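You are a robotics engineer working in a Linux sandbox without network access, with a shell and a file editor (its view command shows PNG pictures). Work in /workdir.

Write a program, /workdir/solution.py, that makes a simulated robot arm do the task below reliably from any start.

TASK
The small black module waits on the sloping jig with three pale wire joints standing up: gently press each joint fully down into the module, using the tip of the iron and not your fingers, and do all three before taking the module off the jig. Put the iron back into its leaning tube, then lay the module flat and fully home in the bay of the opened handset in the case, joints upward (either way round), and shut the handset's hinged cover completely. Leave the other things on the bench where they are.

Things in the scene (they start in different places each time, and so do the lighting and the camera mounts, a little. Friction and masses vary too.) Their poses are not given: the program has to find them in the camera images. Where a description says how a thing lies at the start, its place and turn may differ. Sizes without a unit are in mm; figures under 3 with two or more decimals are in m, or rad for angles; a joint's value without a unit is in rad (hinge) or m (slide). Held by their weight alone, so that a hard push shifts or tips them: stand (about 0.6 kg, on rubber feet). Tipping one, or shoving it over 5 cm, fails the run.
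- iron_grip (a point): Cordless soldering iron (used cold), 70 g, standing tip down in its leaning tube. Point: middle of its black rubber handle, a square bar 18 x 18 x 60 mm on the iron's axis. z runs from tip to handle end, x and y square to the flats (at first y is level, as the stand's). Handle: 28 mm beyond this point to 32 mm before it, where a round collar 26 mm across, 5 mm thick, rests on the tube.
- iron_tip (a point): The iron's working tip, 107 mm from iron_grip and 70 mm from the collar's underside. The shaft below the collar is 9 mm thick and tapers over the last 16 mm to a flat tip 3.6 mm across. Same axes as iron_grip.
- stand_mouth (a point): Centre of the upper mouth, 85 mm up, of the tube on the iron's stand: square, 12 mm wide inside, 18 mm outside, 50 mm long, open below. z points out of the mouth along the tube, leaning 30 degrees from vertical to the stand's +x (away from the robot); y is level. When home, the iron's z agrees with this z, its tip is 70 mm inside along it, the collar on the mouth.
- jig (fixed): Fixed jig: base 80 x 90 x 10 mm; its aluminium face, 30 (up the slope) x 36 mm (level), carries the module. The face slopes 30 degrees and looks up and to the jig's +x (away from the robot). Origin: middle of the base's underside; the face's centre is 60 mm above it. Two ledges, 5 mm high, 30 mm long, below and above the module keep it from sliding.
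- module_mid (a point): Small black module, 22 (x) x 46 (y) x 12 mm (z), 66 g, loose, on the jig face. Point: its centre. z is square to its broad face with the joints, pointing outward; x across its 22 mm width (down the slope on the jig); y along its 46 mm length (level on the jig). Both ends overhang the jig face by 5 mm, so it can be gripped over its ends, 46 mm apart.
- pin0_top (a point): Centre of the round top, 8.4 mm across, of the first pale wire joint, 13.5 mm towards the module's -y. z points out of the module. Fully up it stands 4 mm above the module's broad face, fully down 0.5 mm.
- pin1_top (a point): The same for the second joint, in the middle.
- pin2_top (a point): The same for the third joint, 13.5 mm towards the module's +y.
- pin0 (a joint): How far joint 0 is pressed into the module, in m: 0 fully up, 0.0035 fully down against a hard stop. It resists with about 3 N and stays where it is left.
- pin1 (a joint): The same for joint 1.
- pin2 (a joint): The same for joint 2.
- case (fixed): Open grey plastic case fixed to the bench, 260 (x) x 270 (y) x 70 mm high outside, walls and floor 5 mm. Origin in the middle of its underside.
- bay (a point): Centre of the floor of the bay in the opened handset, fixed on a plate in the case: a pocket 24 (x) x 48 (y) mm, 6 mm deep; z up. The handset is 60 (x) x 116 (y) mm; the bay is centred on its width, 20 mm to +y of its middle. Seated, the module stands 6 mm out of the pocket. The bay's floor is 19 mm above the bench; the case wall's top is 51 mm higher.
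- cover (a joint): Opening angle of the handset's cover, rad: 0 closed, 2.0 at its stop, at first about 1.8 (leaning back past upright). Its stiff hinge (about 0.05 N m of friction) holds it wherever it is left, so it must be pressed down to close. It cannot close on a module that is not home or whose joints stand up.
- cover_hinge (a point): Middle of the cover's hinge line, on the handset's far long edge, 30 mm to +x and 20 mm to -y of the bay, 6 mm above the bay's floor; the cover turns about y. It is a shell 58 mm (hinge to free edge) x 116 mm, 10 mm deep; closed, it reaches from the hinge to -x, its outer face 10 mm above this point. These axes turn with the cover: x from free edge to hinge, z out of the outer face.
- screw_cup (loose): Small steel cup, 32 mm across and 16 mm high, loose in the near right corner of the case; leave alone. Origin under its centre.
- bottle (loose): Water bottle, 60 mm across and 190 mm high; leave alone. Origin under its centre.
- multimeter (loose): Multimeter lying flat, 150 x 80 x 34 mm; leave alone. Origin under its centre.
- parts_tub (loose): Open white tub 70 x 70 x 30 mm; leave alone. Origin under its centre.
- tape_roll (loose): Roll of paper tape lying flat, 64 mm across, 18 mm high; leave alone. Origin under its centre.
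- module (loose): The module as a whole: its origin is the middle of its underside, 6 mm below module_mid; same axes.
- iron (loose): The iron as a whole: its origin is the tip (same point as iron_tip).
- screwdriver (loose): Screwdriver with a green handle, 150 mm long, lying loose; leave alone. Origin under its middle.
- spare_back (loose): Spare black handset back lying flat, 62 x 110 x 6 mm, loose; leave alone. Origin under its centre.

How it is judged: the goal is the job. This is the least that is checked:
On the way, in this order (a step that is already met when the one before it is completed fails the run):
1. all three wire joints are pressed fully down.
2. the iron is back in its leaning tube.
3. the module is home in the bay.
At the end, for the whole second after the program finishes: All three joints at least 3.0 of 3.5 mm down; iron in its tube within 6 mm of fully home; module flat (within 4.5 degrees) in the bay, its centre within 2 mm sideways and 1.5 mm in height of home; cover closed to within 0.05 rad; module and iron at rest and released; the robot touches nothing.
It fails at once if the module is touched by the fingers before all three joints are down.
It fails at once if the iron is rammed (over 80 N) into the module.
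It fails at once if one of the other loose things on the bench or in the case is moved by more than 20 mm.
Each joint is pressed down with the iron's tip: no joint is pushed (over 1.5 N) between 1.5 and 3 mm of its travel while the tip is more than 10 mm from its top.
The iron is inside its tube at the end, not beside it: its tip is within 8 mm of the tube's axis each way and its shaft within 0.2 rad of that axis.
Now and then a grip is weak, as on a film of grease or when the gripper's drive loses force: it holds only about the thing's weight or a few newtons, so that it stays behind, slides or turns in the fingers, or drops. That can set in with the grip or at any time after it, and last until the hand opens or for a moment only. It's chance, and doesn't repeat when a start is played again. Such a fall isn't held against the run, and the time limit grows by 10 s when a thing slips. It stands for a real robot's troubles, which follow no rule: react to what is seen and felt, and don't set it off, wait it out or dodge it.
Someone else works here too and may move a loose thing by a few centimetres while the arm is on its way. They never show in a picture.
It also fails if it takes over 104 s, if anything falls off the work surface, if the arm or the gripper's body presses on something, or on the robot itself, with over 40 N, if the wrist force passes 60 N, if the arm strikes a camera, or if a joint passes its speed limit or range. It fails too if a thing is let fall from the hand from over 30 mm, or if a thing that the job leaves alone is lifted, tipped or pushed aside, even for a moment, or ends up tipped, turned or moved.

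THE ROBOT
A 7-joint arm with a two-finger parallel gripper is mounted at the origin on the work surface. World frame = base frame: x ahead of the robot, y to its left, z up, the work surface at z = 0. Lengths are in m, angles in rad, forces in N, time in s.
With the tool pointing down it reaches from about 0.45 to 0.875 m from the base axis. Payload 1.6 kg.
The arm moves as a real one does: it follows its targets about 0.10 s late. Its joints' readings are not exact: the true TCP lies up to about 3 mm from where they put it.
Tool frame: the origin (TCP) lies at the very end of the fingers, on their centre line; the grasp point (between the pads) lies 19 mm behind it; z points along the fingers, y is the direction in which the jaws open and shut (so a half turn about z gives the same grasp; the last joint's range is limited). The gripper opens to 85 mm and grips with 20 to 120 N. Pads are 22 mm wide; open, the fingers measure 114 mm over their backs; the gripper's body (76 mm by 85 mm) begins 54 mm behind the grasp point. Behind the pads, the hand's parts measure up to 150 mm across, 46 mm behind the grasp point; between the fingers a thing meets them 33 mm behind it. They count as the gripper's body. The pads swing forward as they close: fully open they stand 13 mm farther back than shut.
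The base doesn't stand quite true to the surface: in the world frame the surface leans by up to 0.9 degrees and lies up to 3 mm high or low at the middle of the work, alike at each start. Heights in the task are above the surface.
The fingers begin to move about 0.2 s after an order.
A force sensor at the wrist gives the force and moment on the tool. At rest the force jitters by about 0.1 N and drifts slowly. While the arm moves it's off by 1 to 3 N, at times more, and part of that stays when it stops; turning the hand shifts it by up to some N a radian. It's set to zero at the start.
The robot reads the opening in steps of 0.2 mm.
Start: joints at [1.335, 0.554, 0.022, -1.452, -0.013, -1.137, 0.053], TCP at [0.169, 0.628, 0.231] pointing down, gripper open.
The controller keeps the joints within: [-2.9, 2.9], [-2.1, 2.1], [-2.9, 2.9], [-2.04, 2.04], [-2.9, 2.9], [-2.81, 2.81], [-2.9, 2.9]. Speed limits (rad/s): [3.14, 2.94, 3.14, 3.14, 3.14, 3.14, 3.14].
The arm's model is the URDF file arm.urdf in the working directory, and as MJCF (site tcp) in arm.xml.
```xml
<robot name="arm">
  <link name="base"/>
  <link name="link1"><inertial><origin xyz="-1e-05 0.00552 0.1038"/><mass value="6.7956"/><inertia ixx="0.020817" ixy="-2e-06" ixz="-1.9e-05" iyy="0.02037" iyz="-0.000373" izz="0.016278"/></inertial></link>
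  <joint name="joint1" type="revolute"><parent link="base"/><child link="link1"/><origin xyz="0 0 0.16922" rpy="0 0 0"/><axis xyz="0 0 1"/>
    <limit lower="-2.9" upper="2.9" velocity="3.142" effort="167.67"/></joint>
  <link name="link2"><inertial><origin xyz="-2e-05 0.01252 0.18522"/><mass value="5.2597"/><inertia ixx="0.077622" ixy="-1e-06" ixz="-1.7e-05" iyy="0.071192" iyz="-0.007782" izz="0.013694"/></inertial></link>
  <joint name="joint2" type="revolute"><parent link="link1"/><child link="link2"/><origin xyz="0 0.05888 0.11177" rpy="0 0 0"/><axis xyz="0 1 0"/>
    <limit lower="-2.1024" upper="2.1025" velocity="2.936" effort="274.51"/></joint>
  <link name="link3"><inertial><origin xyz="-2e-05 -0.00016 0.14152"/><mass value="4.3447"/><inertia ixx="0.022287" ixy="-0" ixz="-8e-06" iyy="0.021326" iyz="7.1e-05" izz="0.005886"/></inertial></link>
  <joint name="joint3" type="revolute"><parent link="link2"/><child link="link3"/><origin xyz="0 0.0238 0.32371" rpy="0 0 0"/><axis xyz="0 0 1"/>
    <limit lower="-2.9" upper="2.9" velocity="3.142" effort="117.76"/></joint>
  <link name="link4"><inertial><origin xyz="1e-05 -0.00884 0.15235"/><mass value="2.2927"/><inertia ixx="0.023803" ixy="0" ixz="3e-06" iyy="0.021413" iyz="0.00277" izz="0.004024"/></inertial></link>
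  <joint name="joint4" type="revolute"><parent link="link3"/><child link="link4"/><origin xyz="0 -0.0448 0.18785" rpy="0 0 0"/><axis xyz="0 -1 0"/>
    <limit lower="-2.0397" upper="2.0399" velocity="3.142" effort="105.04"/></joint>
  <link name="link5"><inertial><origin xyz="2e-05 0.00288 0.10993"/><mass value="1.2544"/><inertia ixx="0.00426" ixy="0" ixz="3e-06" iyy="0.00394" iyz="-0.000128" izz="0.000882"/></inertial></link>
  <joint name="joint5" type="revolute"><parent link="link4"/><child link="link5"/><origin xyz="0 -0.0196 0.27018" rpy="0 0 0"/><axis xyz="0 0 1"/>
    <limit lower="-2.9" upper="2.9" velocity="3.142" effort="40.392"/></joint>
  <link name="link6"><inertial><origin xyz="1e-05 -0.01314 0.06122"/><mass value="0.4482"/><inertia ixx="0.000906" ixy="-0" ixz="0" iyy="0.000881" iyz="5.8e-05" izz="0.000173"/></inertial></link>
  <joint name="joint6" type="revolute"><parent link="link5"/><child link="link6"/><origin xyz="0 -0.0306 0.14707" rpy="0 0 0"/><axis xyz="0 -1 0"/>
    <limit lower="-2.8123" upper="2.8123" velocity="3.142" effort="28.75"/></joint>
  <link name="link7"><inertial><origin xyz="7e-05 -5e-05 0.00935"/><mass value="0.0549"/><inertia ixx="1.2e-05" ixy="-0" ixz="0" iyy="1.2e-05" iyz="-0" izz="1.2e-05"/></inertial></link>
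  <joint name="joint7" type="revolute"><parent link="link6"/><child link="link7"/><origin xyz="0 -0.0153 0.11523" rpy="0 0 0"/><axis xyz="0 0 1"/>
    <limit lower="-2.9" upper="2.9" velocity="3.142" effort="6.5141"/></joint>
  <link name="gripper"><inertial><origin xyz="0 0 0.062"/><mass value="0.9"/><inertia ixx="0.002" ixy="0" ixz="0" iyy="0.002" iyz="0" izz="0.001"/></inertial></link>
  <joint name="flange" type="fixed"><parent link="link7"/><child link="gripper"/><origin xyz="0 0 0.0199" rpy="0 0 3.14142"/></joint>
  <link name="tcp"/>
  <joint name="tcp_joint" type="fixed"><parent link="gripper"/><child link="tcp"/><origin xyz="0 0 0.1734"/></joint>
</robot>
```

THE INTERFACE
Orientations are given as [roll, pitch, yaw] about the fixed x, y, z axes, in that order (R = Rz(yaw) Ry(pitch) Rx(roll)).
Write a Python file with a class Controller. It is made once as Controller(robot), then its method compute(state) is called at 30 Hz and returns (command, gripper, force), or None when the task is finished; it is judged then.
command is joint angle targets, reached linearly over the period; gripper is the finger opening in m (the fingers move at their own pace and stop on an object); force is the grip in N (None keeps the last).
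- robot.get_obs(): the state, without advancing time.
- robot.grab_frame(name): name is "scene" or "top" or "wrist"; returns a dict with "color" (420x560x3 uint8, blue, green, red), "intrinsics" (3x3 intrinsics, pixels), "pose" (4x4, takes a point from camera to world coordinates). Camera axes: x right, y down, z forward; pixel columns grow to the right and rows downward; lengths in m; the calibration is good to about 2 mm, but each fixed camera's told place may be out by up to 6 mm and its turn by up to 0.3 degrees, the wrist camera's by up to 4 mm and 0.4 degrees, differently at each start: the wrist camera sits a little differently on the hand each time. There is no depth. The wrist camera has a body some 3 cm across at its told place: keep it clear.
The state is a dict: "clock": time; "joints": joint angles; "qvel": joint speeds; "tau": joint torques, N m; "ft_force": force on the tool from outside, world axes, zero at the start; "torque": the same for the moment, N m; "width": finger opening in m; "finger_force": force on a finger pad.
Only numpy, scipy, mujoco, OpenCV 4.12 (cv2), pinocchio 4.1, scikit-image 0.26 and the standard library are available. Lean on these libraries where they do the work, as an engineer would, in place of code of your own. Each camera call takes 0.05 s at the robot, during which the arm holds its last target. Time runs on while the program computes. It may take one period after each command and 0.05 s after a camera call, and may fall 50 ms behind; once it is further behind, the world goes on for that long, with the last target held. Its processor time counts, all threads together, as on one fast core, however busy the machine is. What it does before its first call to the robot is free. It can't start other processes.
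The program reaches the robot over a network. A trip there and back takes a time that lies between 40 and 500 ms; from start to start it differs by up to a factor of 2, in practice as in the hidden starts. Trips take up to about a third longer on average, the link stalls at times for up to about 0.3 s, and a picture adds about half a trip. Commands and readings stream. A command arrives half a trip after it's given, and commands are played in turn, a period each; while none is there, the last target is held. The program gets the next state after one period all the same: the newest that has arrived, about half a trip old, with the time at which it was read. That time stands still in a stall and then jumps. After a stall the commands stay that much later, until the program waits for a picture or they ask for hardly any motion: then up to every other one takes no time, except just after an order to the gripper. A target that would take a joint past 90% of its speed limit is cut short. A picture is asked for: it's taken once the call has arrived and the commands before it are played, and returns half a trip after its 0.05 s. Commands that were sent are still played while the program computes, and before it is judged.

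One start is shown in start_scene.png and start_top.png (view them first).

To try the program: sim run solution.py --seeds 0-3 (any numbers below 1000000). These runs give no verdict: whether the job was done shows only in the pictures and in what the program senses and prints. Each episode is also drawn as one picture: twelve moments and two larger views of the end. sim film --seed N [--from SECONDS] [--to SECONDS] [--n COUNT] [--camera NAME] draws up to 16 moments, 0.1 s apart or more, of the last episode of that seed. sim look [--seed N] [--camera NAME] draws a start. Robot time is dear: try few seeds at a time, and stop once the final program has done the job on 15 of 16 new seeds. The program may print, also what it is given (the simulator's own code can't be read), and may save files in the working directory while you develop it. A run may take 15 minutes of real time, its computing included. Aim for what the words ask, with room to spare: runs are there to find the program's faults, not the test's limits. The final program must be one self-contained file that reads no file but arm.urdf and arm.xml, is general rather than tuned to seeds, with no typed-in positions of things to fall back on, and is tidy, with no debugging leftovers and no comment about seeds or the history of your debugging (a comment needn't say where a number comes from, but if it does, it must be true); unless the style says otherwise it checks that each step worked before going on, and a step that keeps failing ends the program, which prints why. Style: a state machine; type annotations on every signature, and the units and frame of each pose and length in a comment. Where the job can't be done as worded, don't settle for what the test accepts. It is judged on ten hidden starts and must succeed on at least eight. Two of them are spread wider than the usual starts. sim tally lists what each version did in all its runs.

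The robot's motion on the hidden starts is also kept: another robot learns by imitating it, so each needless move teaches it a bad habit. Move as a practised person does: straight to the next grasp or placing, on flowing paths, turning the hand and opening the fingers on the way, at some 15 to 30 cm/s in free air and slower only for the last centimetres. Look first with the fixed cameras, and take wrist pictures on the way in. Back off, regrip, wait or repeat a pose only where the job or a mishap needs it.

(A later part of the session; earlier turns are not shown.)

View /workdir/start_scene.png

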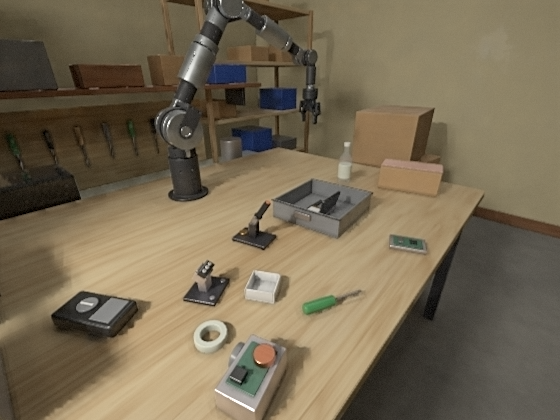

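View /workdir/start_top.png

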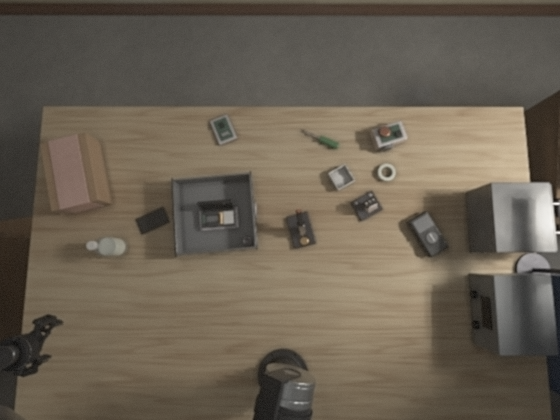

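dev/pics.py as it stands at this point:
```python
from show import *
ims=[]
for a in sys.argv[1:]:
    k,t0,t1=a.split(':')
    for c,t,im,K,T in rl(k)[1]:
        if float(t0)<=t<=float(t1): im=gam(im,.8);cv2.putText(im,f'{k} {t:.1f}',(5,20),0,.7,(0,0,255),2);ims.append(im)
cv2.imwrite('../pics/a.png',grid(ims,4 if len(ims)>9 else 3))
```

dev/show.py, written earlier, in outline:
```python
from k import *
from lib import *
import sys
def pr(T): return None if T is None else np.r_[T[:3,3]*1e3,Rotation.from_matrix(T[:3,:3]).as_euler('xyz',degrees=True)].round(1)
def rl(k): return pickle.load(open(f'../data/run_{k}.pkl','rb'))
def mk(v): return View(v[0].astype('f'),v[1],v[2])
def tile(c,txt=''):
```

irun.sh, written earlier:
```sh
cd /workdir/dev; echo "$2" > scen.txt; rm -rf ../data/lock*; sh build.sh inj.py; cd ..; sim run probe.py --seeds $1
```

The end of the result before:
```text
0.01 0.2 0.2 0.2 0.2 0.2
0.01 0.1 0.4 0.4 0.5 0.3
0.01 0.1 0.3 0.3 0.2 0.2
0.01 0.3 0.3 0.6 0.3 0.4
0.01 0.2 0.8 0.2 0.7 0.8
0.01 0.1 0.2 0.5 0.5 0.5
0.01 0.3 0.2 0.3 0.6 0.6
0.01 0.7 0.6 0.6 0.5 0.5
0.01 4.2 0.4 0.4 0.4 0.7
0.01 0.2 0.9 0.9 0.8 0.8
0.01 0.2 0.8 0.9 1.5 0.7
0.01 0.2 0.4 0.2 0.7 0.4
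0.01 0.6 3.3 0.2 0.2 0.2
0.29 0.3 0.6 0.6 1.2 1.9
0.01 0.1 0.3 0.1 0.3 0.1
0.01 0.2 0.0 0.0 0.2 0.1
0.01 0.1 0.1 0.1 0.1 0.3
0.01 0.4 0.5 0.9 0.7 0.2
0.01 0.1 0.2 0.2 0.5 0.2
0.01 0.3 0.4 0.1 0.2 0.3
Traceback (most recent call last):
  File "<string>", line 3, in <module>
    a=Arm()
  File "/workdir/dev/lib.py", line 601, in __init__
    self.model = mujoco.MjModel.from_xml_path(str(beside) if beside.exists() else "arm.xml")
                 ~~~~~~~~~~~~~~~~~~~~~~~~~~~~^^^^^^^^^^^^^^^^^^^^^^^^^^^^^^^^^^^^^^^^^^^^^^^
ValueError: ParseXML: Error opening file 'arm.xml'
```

```bash
cd /workdir/dev; export OMP_NUM_THREADS=1 OPENBLAS_NUM_THREADS=1; ln -sf ../arm.xml .; python -c "
from lib import *
a=Arm()
for r in (.42,.5,.6,.7,.8):
  print(r,[next((s for s in (.87,1,1.15,1.3,1.45) if a.posture(pose(r,0,0,yaw=y)@IRON_LYING@pose(z=.092,pitch=s)@FACING) is not None),None) for y in np.radians([0,45,90,135,160,170,180,190,200,225,270,315])])
"
sh irun.sh 13-15 "[dict(press_joints=(1.5,.25,.026),seat_module=(2.6,.2,.052)),dict(press_joints=(1.3,.25,.026),seat_module=(1.0,.2,.052)),dict(seat_module=(1.6,.2,.052))]"
```

```text
0.42 [None, None, None, 0.87, 0.87, 0.87, 0.87, 0.87, 0.87, 0.87, None, None]
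0.5 [1.45, 1.3, 0.87, 0.87, 0.87, 0.87, 0.87, 0.87, 0.87, 0.87, 0.87, 1.3]
0.6 [1.15, 0.87, 0.87, 0.87, 0.87, 0.87, 0.87, 0.87, 0.87, 0.87, 0.87, 1.3]
0.7 [1.3, 0.87, 0.87, 0.87, 0.87, 0.87, 1, 1, 0.87, 0.87, 0.87, 1]
0.8 [1.3, 0.87, 0.87, 1.15, 1.3, 1.3, 1.45, 1.45, 1.3, 1.15, 0.87, 0.87]
seed 13: ran (64.87 s, 3.88 s of it while the program computed)
  peaks (forces smoothed over 0.04 s; joint_speed as a share of its limit): {'wrist_N': 20.08, 'joint_speed': 0.54}
  printed:
    PLAN {'seat_module': (1.6, 0.2, 0.052)}
        fit_stand None  
    5.1 s: the iron is not seen in its tube; next TAKE_IRON
        fit_stand [ 0.4 -3.8  2.3  0.1 -0.8 -1.9] [-0.6  0.3 -0.  -0.3 -0.5 -0. ] z 2.3
        WEAK True 8.7 21.053940653800964 0.01768
        WEAK False 8.8 71.63046956062317 0.017
        fit_held_iron [ 5.  -1.1 -0.  -0.5 -2.1  0. ]  z 113.0
        fit_jig [-8.1  0.4  5.4 -0.2 -0.1 -0.4] [ 0.6  1.5 -0.   0.   0.  -0.3] z 5.4
        press False [ -0.14 -13.47  20.72] t 11.8
    11.8 s: a joint did not go home; next PRESS_JOINTS
        fit_held_iron [-3.9  1.  -7.9  0.4  1.8 -0. ]  z 116.0
        fit_jig [ 1.2 -0.1  1.2 -0.1 -0.1  0.2] [ 0.9  1.4  0.  -0.   0.   0.7] z 6.7
        press True [  0.07 -13.65  11.44] t 15.3
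        press True [ 0.44  0.48 11.5 ] t 16.8
        press True [ 0.42 13.94 11.46] t 18.4
        fit_held_iron [-0.   0.1 -0.1  0.  -0.   0. ]  z 123.3
        fit_stand [-0.1 -0.1  0.9  0.2  0.1 -0.2] [ 0. -0.  0.  0.  0.  0.] z 3.2
    22.9 s: the iron does not slide into the tube; next STOW_IRON
        fit_held_iron [-0.1  0.1 -0.2  0.   0.   0. ]  z 122.7
        fit_stand [ 0.5 -0.  -0.3  0.   0.  -0.1] [ 0.  0.  0. -0.  0. -0.] z 2.9
    25.7 s: the iron does not slide into the tube; next STOW_IRON
        fit_held_iron [0.  0.  0.1 0.  0.  0. ]  z 122.8
        fit_stand [-0.   0.  -0.   0.   0.1 -0.1] [ 0.  0.  0.  0.  0. -0.] z 2.8
        touch False [ -0.08   0.06 -75.03] t 30.7
        fit_stand None  
    33.1 s: the iron is not seen in its tube; next TAKE_IRON
        fit_stand None  
    34.1 s: the iron is not seen in its tube; next FETCH_IRON
    35.8 s: the fallen iron is not in sight; next FETCH_IRON
    42.8 s: the fallen iron was not picked up; next FETCH_IRON
    51.3 s: the fallen iron was not picked up; next FETCH_IRON
    54.4 s: the fallen iron is not in sight; next FETCH_IRON
    56.1 s: the fallen iron is not in sight; next FETCH_IRON
    63.1 s: the fallen iron was not picked up; next FETCH_IRON
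    Giving up in FETCH_IRON: it keeps going wrong (the fallen iron was not picked up).
        saved 15
seed 14: ran (62.02 s, 3.43 s of it while the program computed)
  peaks (forces smoothed over 0.04 s; joint_speed as a share of its limit): {'wrist_N': 12.27, 'joint_speed': 0.44}
  printed:
    PLAN {'press_joints': (1.3, 0.25, 0.026), 'seat_module': (1.0, 0.2, 0.052)}
        fit_stand [-5.  -6.5  2.4 -0.1  0.6  1.1] [ 0.   0.1  0.  -0.1  0.  -0. ] z 2.4
        WEAK True 8.3 0.0 0.02176
    8.8 s: the iron has left the fingers; next FETCH_IRON
        WEAK False 8.8 0.0 0.0
    16.9 s: the fallen iron was not picked up; next FETCH_IRON
        fit_fallen_iron [  99.5    7.4   17.7  179.9  -86.  -176.8] seen 0.88 z 19.1
    27.7 s: the fallen iron was not picked up; next FETCH_IRON
        fit_fallen_iron [  98.6    3.3   17.2 -179.9  -86.3  179.6] seen 0.94 z 18.6
        fit_fallen_iron [  97.4   -9.9   17.2 -179.9  -86.3  171.8] seen 0.92 z 18.6
        fit_fallen_iron [  97.2    3.3   17.5  179.9  -86.2 -179.2] seen 0.86 z 18.7
        fit_held_iron None  
        fit_stand None  
    43.6 s: the tip or the tube is not seen where expected; next STOW_IRON
        fit_held_iron None  
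        fit_stand [ 1.4  0.5  0.2 -0.  -0.  -0. ] [-0.  0.  0. -0.  0. -0.] z 2.5
        touch True [  0.06  -0.02 -69.71] t 47.9
        fit_stand None  
    53.1 s: the iron is not seen in its tube; next TAKE_IRON
        fit_stand None  
    54.0 s: the iron is not seen in its tube; next FETCH_IRON
    55.9 s: the fallen iron is not in sight; next FETCH_IRON
    57.7 s: the fallen iron is not in sight; next FETCH_IRON
    59.7 s: the fallen iron is not in sight; next FETCH_IRON
    Giving up in FETCH_IRON: it keeps going wrong (the fallen iron is not in sight).
        saved 14
seed 15: ran (23.79 s, 3.43 s of it while the program computed)
  peaks (forces smoothed over 0.04 s; joint_speed as a share of its limit): {'wrist_N': 4.17, 'joint_speed': 0.54}
  printed:
    PLAN {'press_joints': (1.5, 0.25, 0.026), 'seat_module': (2.6, 0.2, 0.052)}
        fit_stand [-5.3 -2.4  5.2 -0.1  0.6 -0.9] [ 0.   0.1 -0.  -0.2  0.   0. ] z 5.2
        fit_held_iron None  
        fit_jig [-7.4 -4.9  2.8  0.   0.  -0.5] [ 0.8  2.1  0.  -0.   0.   0. ] z 2.8
    9.7 s: the tip or the joints cannot be made out; next PRESS_JOINTS
        WEAK True 9.9333 0.0 0.0
    10.1 s: the iron has left the fingers; next FETCH_IRON
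        WEAK False 10.0917 0.0 0.0
    11.8 s: the fallen iron is not in sight; next FETCH_IRON
    13.6 s: the fallen iron is not in sight; next FETCH_IRON
    15.7 s: the fallen iron is not in sight; next FETCH_IRON
    17.8 s: the fallen iron is not in sight; next FETCH_IRON
    19.5 s: the fallen iron is not in sight; next FETCH_IRON
    21.4 s: the fallen iron is not in sight; next FETCH_IRON
    Giving up in FETCH_IRON: it keeps going wrong (the fallen iron is not in sight).
        saved 13
seed 13 drawn, picture: /workdir/pics/film_34_13.png
seed 14 drawn, picture: /workdir/pics/film_34_14.png
seed 15 drawn, picture: /workdir/pics/film_34_15.png
3 run
```

```bash
cd /workdir/dev; export OMP_NUM_THREADS=1 OPENBLAS_NUM_THREADS=1; python pics.py 15:33:36 14:9:16 14:43:44 14:53:56 13:9:14; cp ../pics/a.png ../pics/b.png; python -c "
from show import *
cv2.imwrite('../pics/a.png',grid([tile(c) for c in rl(15)[2] if c[0] not in('fit_mount','fit_fallen_iron')],5))
trace_(15,'stow_iron/move',5)" | cut -c1-110 | head -90
```

View /workdir/pics/a.png

View /workdir/pics/b.png

```text
move/step_to 18.57 [-0.  -0.  -1.4] [ 0.2 -0.5 -1.3] [-0.1 -0.6 -1.4] 17.0 69
move/step_to 18.73 [ -0.1  -0.  -11.9] [ 0.2 -0.5 -1.3] [-0.1 -0.5 -0.7] 17.0 69
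move/step_to 18.90 [  0.2  -1.7 -32.1] [-1.   0.3 -6.6] [-0.  1.  7.] 17.0 68
move/step_to 19.07 [  4.2 -17.8 -49.8] [ -1.3   1.4 -23.7] [0.1 0.9 6.3] 17.0 68
move/step_to 19.23 [ 13.6 -55.2 -60.1] [  1.2  -7.  -42.4] [-0.4  2.1  5.7] 17.0 68
move/step_to 19.40 [ 24.9 -99.6 -68. ] [ 10.1 -38.  -54.8] [0.6 0.2 6.7] 17.0 68
move/step_to 19.56 [  36.2 -144.2  -75.8] [ 19.8 -80.3 -64.7] [-0.5  0.9  7.3] 17.0 68
move/step_to 19.73 [  47.5 -188.8  -83.6] [  31.6 -127.6  -73.4] [-0.5  1.5  7.2] 17.0 68
move/step_to 19.90 [  58.8 -233.4  -91.4] [  43.3 -172.2  -80.8] [0.5 0.8 7.1] 17.0 68
move/step_to 20.07 [  70.  -278.   -99.2] [  53.7 -216.9  -89.3] [-1.1  0.5  7.3] 17.0 68
move/step_to 20.23 [  81.3 -322.5 -107. ] [  64.8 -261.5  -97.4] [-0.7  1.   6.7] 17.0 68
move/step_to 20.40 [  90.8 -359.8 -113.6] [  76.  -306.  -105.2] [0.1 2.  6.8] 17.0 68
move/step_to 20.57 [  94.9 -376.  -116.4] [  86.6 -348.1 -112.2] [ 1.  -0.3  7.2] 17.0 68
move/step_to 20.73 [  95.3 -377.6 -116.7] [  93.5 -373.8 -115.6] [0.2 0.3 6.7] 17.0 68
move/step_to 21.15 [  97.3 -377.  -110.9] [  95.  -377.9 -117. ] [0.  0.7 7.1] 17.0 68
move/step_to 21.31 [ 102.3 -375.2  -94.7] [  96.  -377.7 -115.2] [0.1 0.1 6.2] 17.0 68
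move/step_to 21.48 [ 103.2 -374.2  -85.9] [ 101.5 -375.6  -98. ] [0.4 0.5 7.5] 17.0 68
move/step_to 21.51 [ 103.5 -373.7  -81.5] [ 102.  -375.3  -95.5] [0.5 1.2 8. ] 17.0 68
move/step_to 21.82 [ 103.6 -373.4  -79.5] [ 103.  -374.2  -87.9] [0.  0.4 6.8] 17.0 68
move/step_to 21.98 [ 103.7 -373.2  -77.5] [ 103.5 -374.1  -84.5] [0.3 0.5 6.5] 17.0 68
move/step_to 22.14 [ 103.8 -373.   -75.5] [ 103.4 -373.9  -81.2] [0.2 0.7 6.9] 17.0 68
move/step_to 22.32 [ 104.  -372.6  -72.1] [ 103.6 -373.4  -79.1] [0.3 0.7 6.6] 17.0 68
move/step_to 22.48 [ 104.5 -371.6  -63.5] [ 103.7 -373.3  -77. ] [-0.1  0.3  6.6] 17.0 68
move/step_to 22.65 [ 105.3 -370.   -49.6] [ 103.9 -373.1  -75.4] [-0.5  0.2  2.7] 17.0 69
move/step_to 22.82 [ 103.9 -373.1  -75.1] [ 103.7 -372.9  -73.2] [-3.8  0.1  5.5] 17.0 69
move/step_to 22.98 [ 103.8 -373.2  -76.6] [ 102.8 -371.1  -60.4] [-7.8  1.   3.4] 17.0 69
move/step_to 23.07 [ 103.1 -374.4  -86.9] [ 102.7 -370.2  -53.4] [-6.7  1.2  7.9] 17.0 69
move/step_to 23.32 [ 100.3 -376.1 -105.3] [ 103.6 -371.3  -74.9] [-2.8  1.2  7. ] 17.0 68
move/step_to 23.48 [  96.6 -376.7 -116.1] [ 103.8 -372.5  -79.6] [0.5 0.4 7.8] 17.0 68
move/step_to 23.65 [  95.5 -376.7 -117.8] [ 102.4 -374.9  -94.7] [0.7 0.7 6.9] 17.0 68
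move/step_to 24.23 [  96.6 -376.5 -114.6] [  95.9 -376.8 -116.8] [0.2 0.4 7.3] 17.0 68
move/step_to 24.40 [ 102.3 -375.4  -98.1] [  96.1 -376.8 -116.6] [-0.4  0.2  6.2] 17.0 68
move/step_to 24.57 [ 103.9 -374.4  -88. ] [ 100.9 -376.2 -103.1] [0.1 0.7 6.9] 17.0 68
move/step_to 24.73 [ 104.2 -373.7  -82.4] [ 103.6 -375.5  -90. ] [0.1 1.2 6.9] 17.0 68
move/step_to 24.90 [ 104.3 -373.5  -80.2] [ 103.9 -374.8  -84.1] [-0.   0.5  6.9] 17.0 68
move/step_to 25.07 [ 104.4 -373.3  -78.3] [ 104.2 -373.9  -81.2] [0.  0.3 7. ] 17.0 68
move/step_to 25.23 [ 104.5 -373.   -76.3] [ 104.5 -373.5  -78.9] [-0.1  0.7  7.1] 17.0 68
move/step_to 25.40 [ 104.7 -372.7  -73.6] [ 104.5 -373.2  -76.9] [-0.3  0.5  7. ] 17.0 68
move/step_to 25.57 [ 104.9 -372.4  -70.3] [ 104.7 -373.   -75.4] [-1.  -0.2 -0.1] 17.0 69
move/step_to 25.73 [ 104.7 -373.   -75.4] [ 104.4 -372.8  -74.3] [-2.1 -2.2 -9.9] 17.0 71
move/step_to 25.89 [ 104.5 -373.3  -77.9] [ 104.1 -372.9  -75.9] [-0.2  0.3  6.1] 17.0 68
move/step_to 26.07 [ 103.6 -374.7  -90.6] [ 104.3 -373.   -76.5] [-0.2  0.7  7.5] 17.0 68
move/step_to 26.23 [ 100.3 -376.3 -108.6] [ 103.6 -373.5  -85.6] [0.9 0.6 7.7] 17.0 68
move/step_to 26.40 [  97.  -376.7 -117.2] [ 101.7 -374.4 -102.8] [-0.6  0.1  7. ] 17.0 68
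move/step_to 26.57 [  96.3 -376.6 -118. ] [  98.5 -375.4 -114.6] [0.2 0.  6.9] 17.0 68
move/step_to 26.89 [  99.1 -376.5 -112.5] [  96.6 -376.5 -117. ] [-0.   0.4  7.1] 17.0 68
move/step_to 27.14 [ 106.7 -375.8  -96.1] [  96.3 -376.6 -117.8] [-0.1  0.4  7. ] 17.0 68
move/step_to 27.30 [ 108.  -374.9  -86.9] [  99.  -376.5 -113.9] [0.3 0.8 6.4] 17.0 68
move/step_to 27.48 [ 108.3 -374.4  -82. ] [ 105.9 -375.9  -97.1] [0.5 0.3 6.7] 17.0 68
move/step_to 27.63 [ 108.4 -374.1  -80. ] [ 108.4 -375.7  -85.9] [0.1 0.9 7.3] 17.0 68
move/step_to 27.81 [ 108.5 -373.9  -78. ] [ 108.2 -375.2  -82.1] [0.  0.5 6.8] 17.0 68
move/step_to 27.98 [ 108.6 -373.7  -76. ] [ 108.4 -374.4  -80.1] [0.1 0.6 6.7] 17.0 68
move/step_to 28.14 [ 108.3 -373.2  -73.1] [ 108.6 -373.9  -77.9] [-0.2  0.8  7. ] 17.0 68
move/step_to 28.31 [ 106.1 -371.9  -65.6] [ 108.6 -373.6  -75.9] [-0.2  0.7  6.5] 17.0 68
move/step_to 28.48 [ 106.  -370.2  -52.7] [ 108.9 -373.2  -72.7] [ 2.1 -0.3  5.9] 17.0 68
move/step_to 28.64 [ 106.8 -368.5  -37.8] [ 106.8 -372.1  -65.5] [ 3.  -0.4  5.3] 17.0 69
move/step_to 28.80 [ 107.6 -366.9  -23. ] [ 106.  -370.5  -53.6] [ 3.4 -0.4  6.2] 17.0 69
move/step_to 28.98 [ 108.1 -365.9  -14.3] [ 107.  -368.6  -37.4] [ 3.4 -0.6  6.3] 17.0 69
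move/step_to 31.14 [ 108.6 -364.8   -5.2] [ 108.6 -364.6   -5. ] [-0.2  0.7  6.2] 34.0 0
move/step_to 31.31 [ 108.3 -365.5  -11.1] [ 108.6 -364.6   -5. ] [-0.4  0.6  6.1] 58.7 0
move/step_to 31.48 [ 107.5 -367.5  -28.4] [ 107.9 -364.7   -7.6] [-0.1  0.5  6.8] 60.0 0
move/step_to 31.64 [ 106.4 -370.1  -51.2] [ 107.2 -365.3  -22.1] [-0.2  1.1  6.4] 60.0 0
move/step_to 31.81 [ 105.5 -372.3  -70.4] [ 106.5 -367.2  -43.5] [-0.3  0.4  7. ] 60.0 0
move/step_to 31.98 [ 105.1 -373.2  -78.6] [ 105.6 -369.6  -65. ] [-0.4  0.5  6.7] 60.0 0
move/step_to 32.14 [ 105.  -373.3  -79.3] [ 105.2 -371.3  -77.2] [-0.2  0.3  6.2] 60.0 0
```

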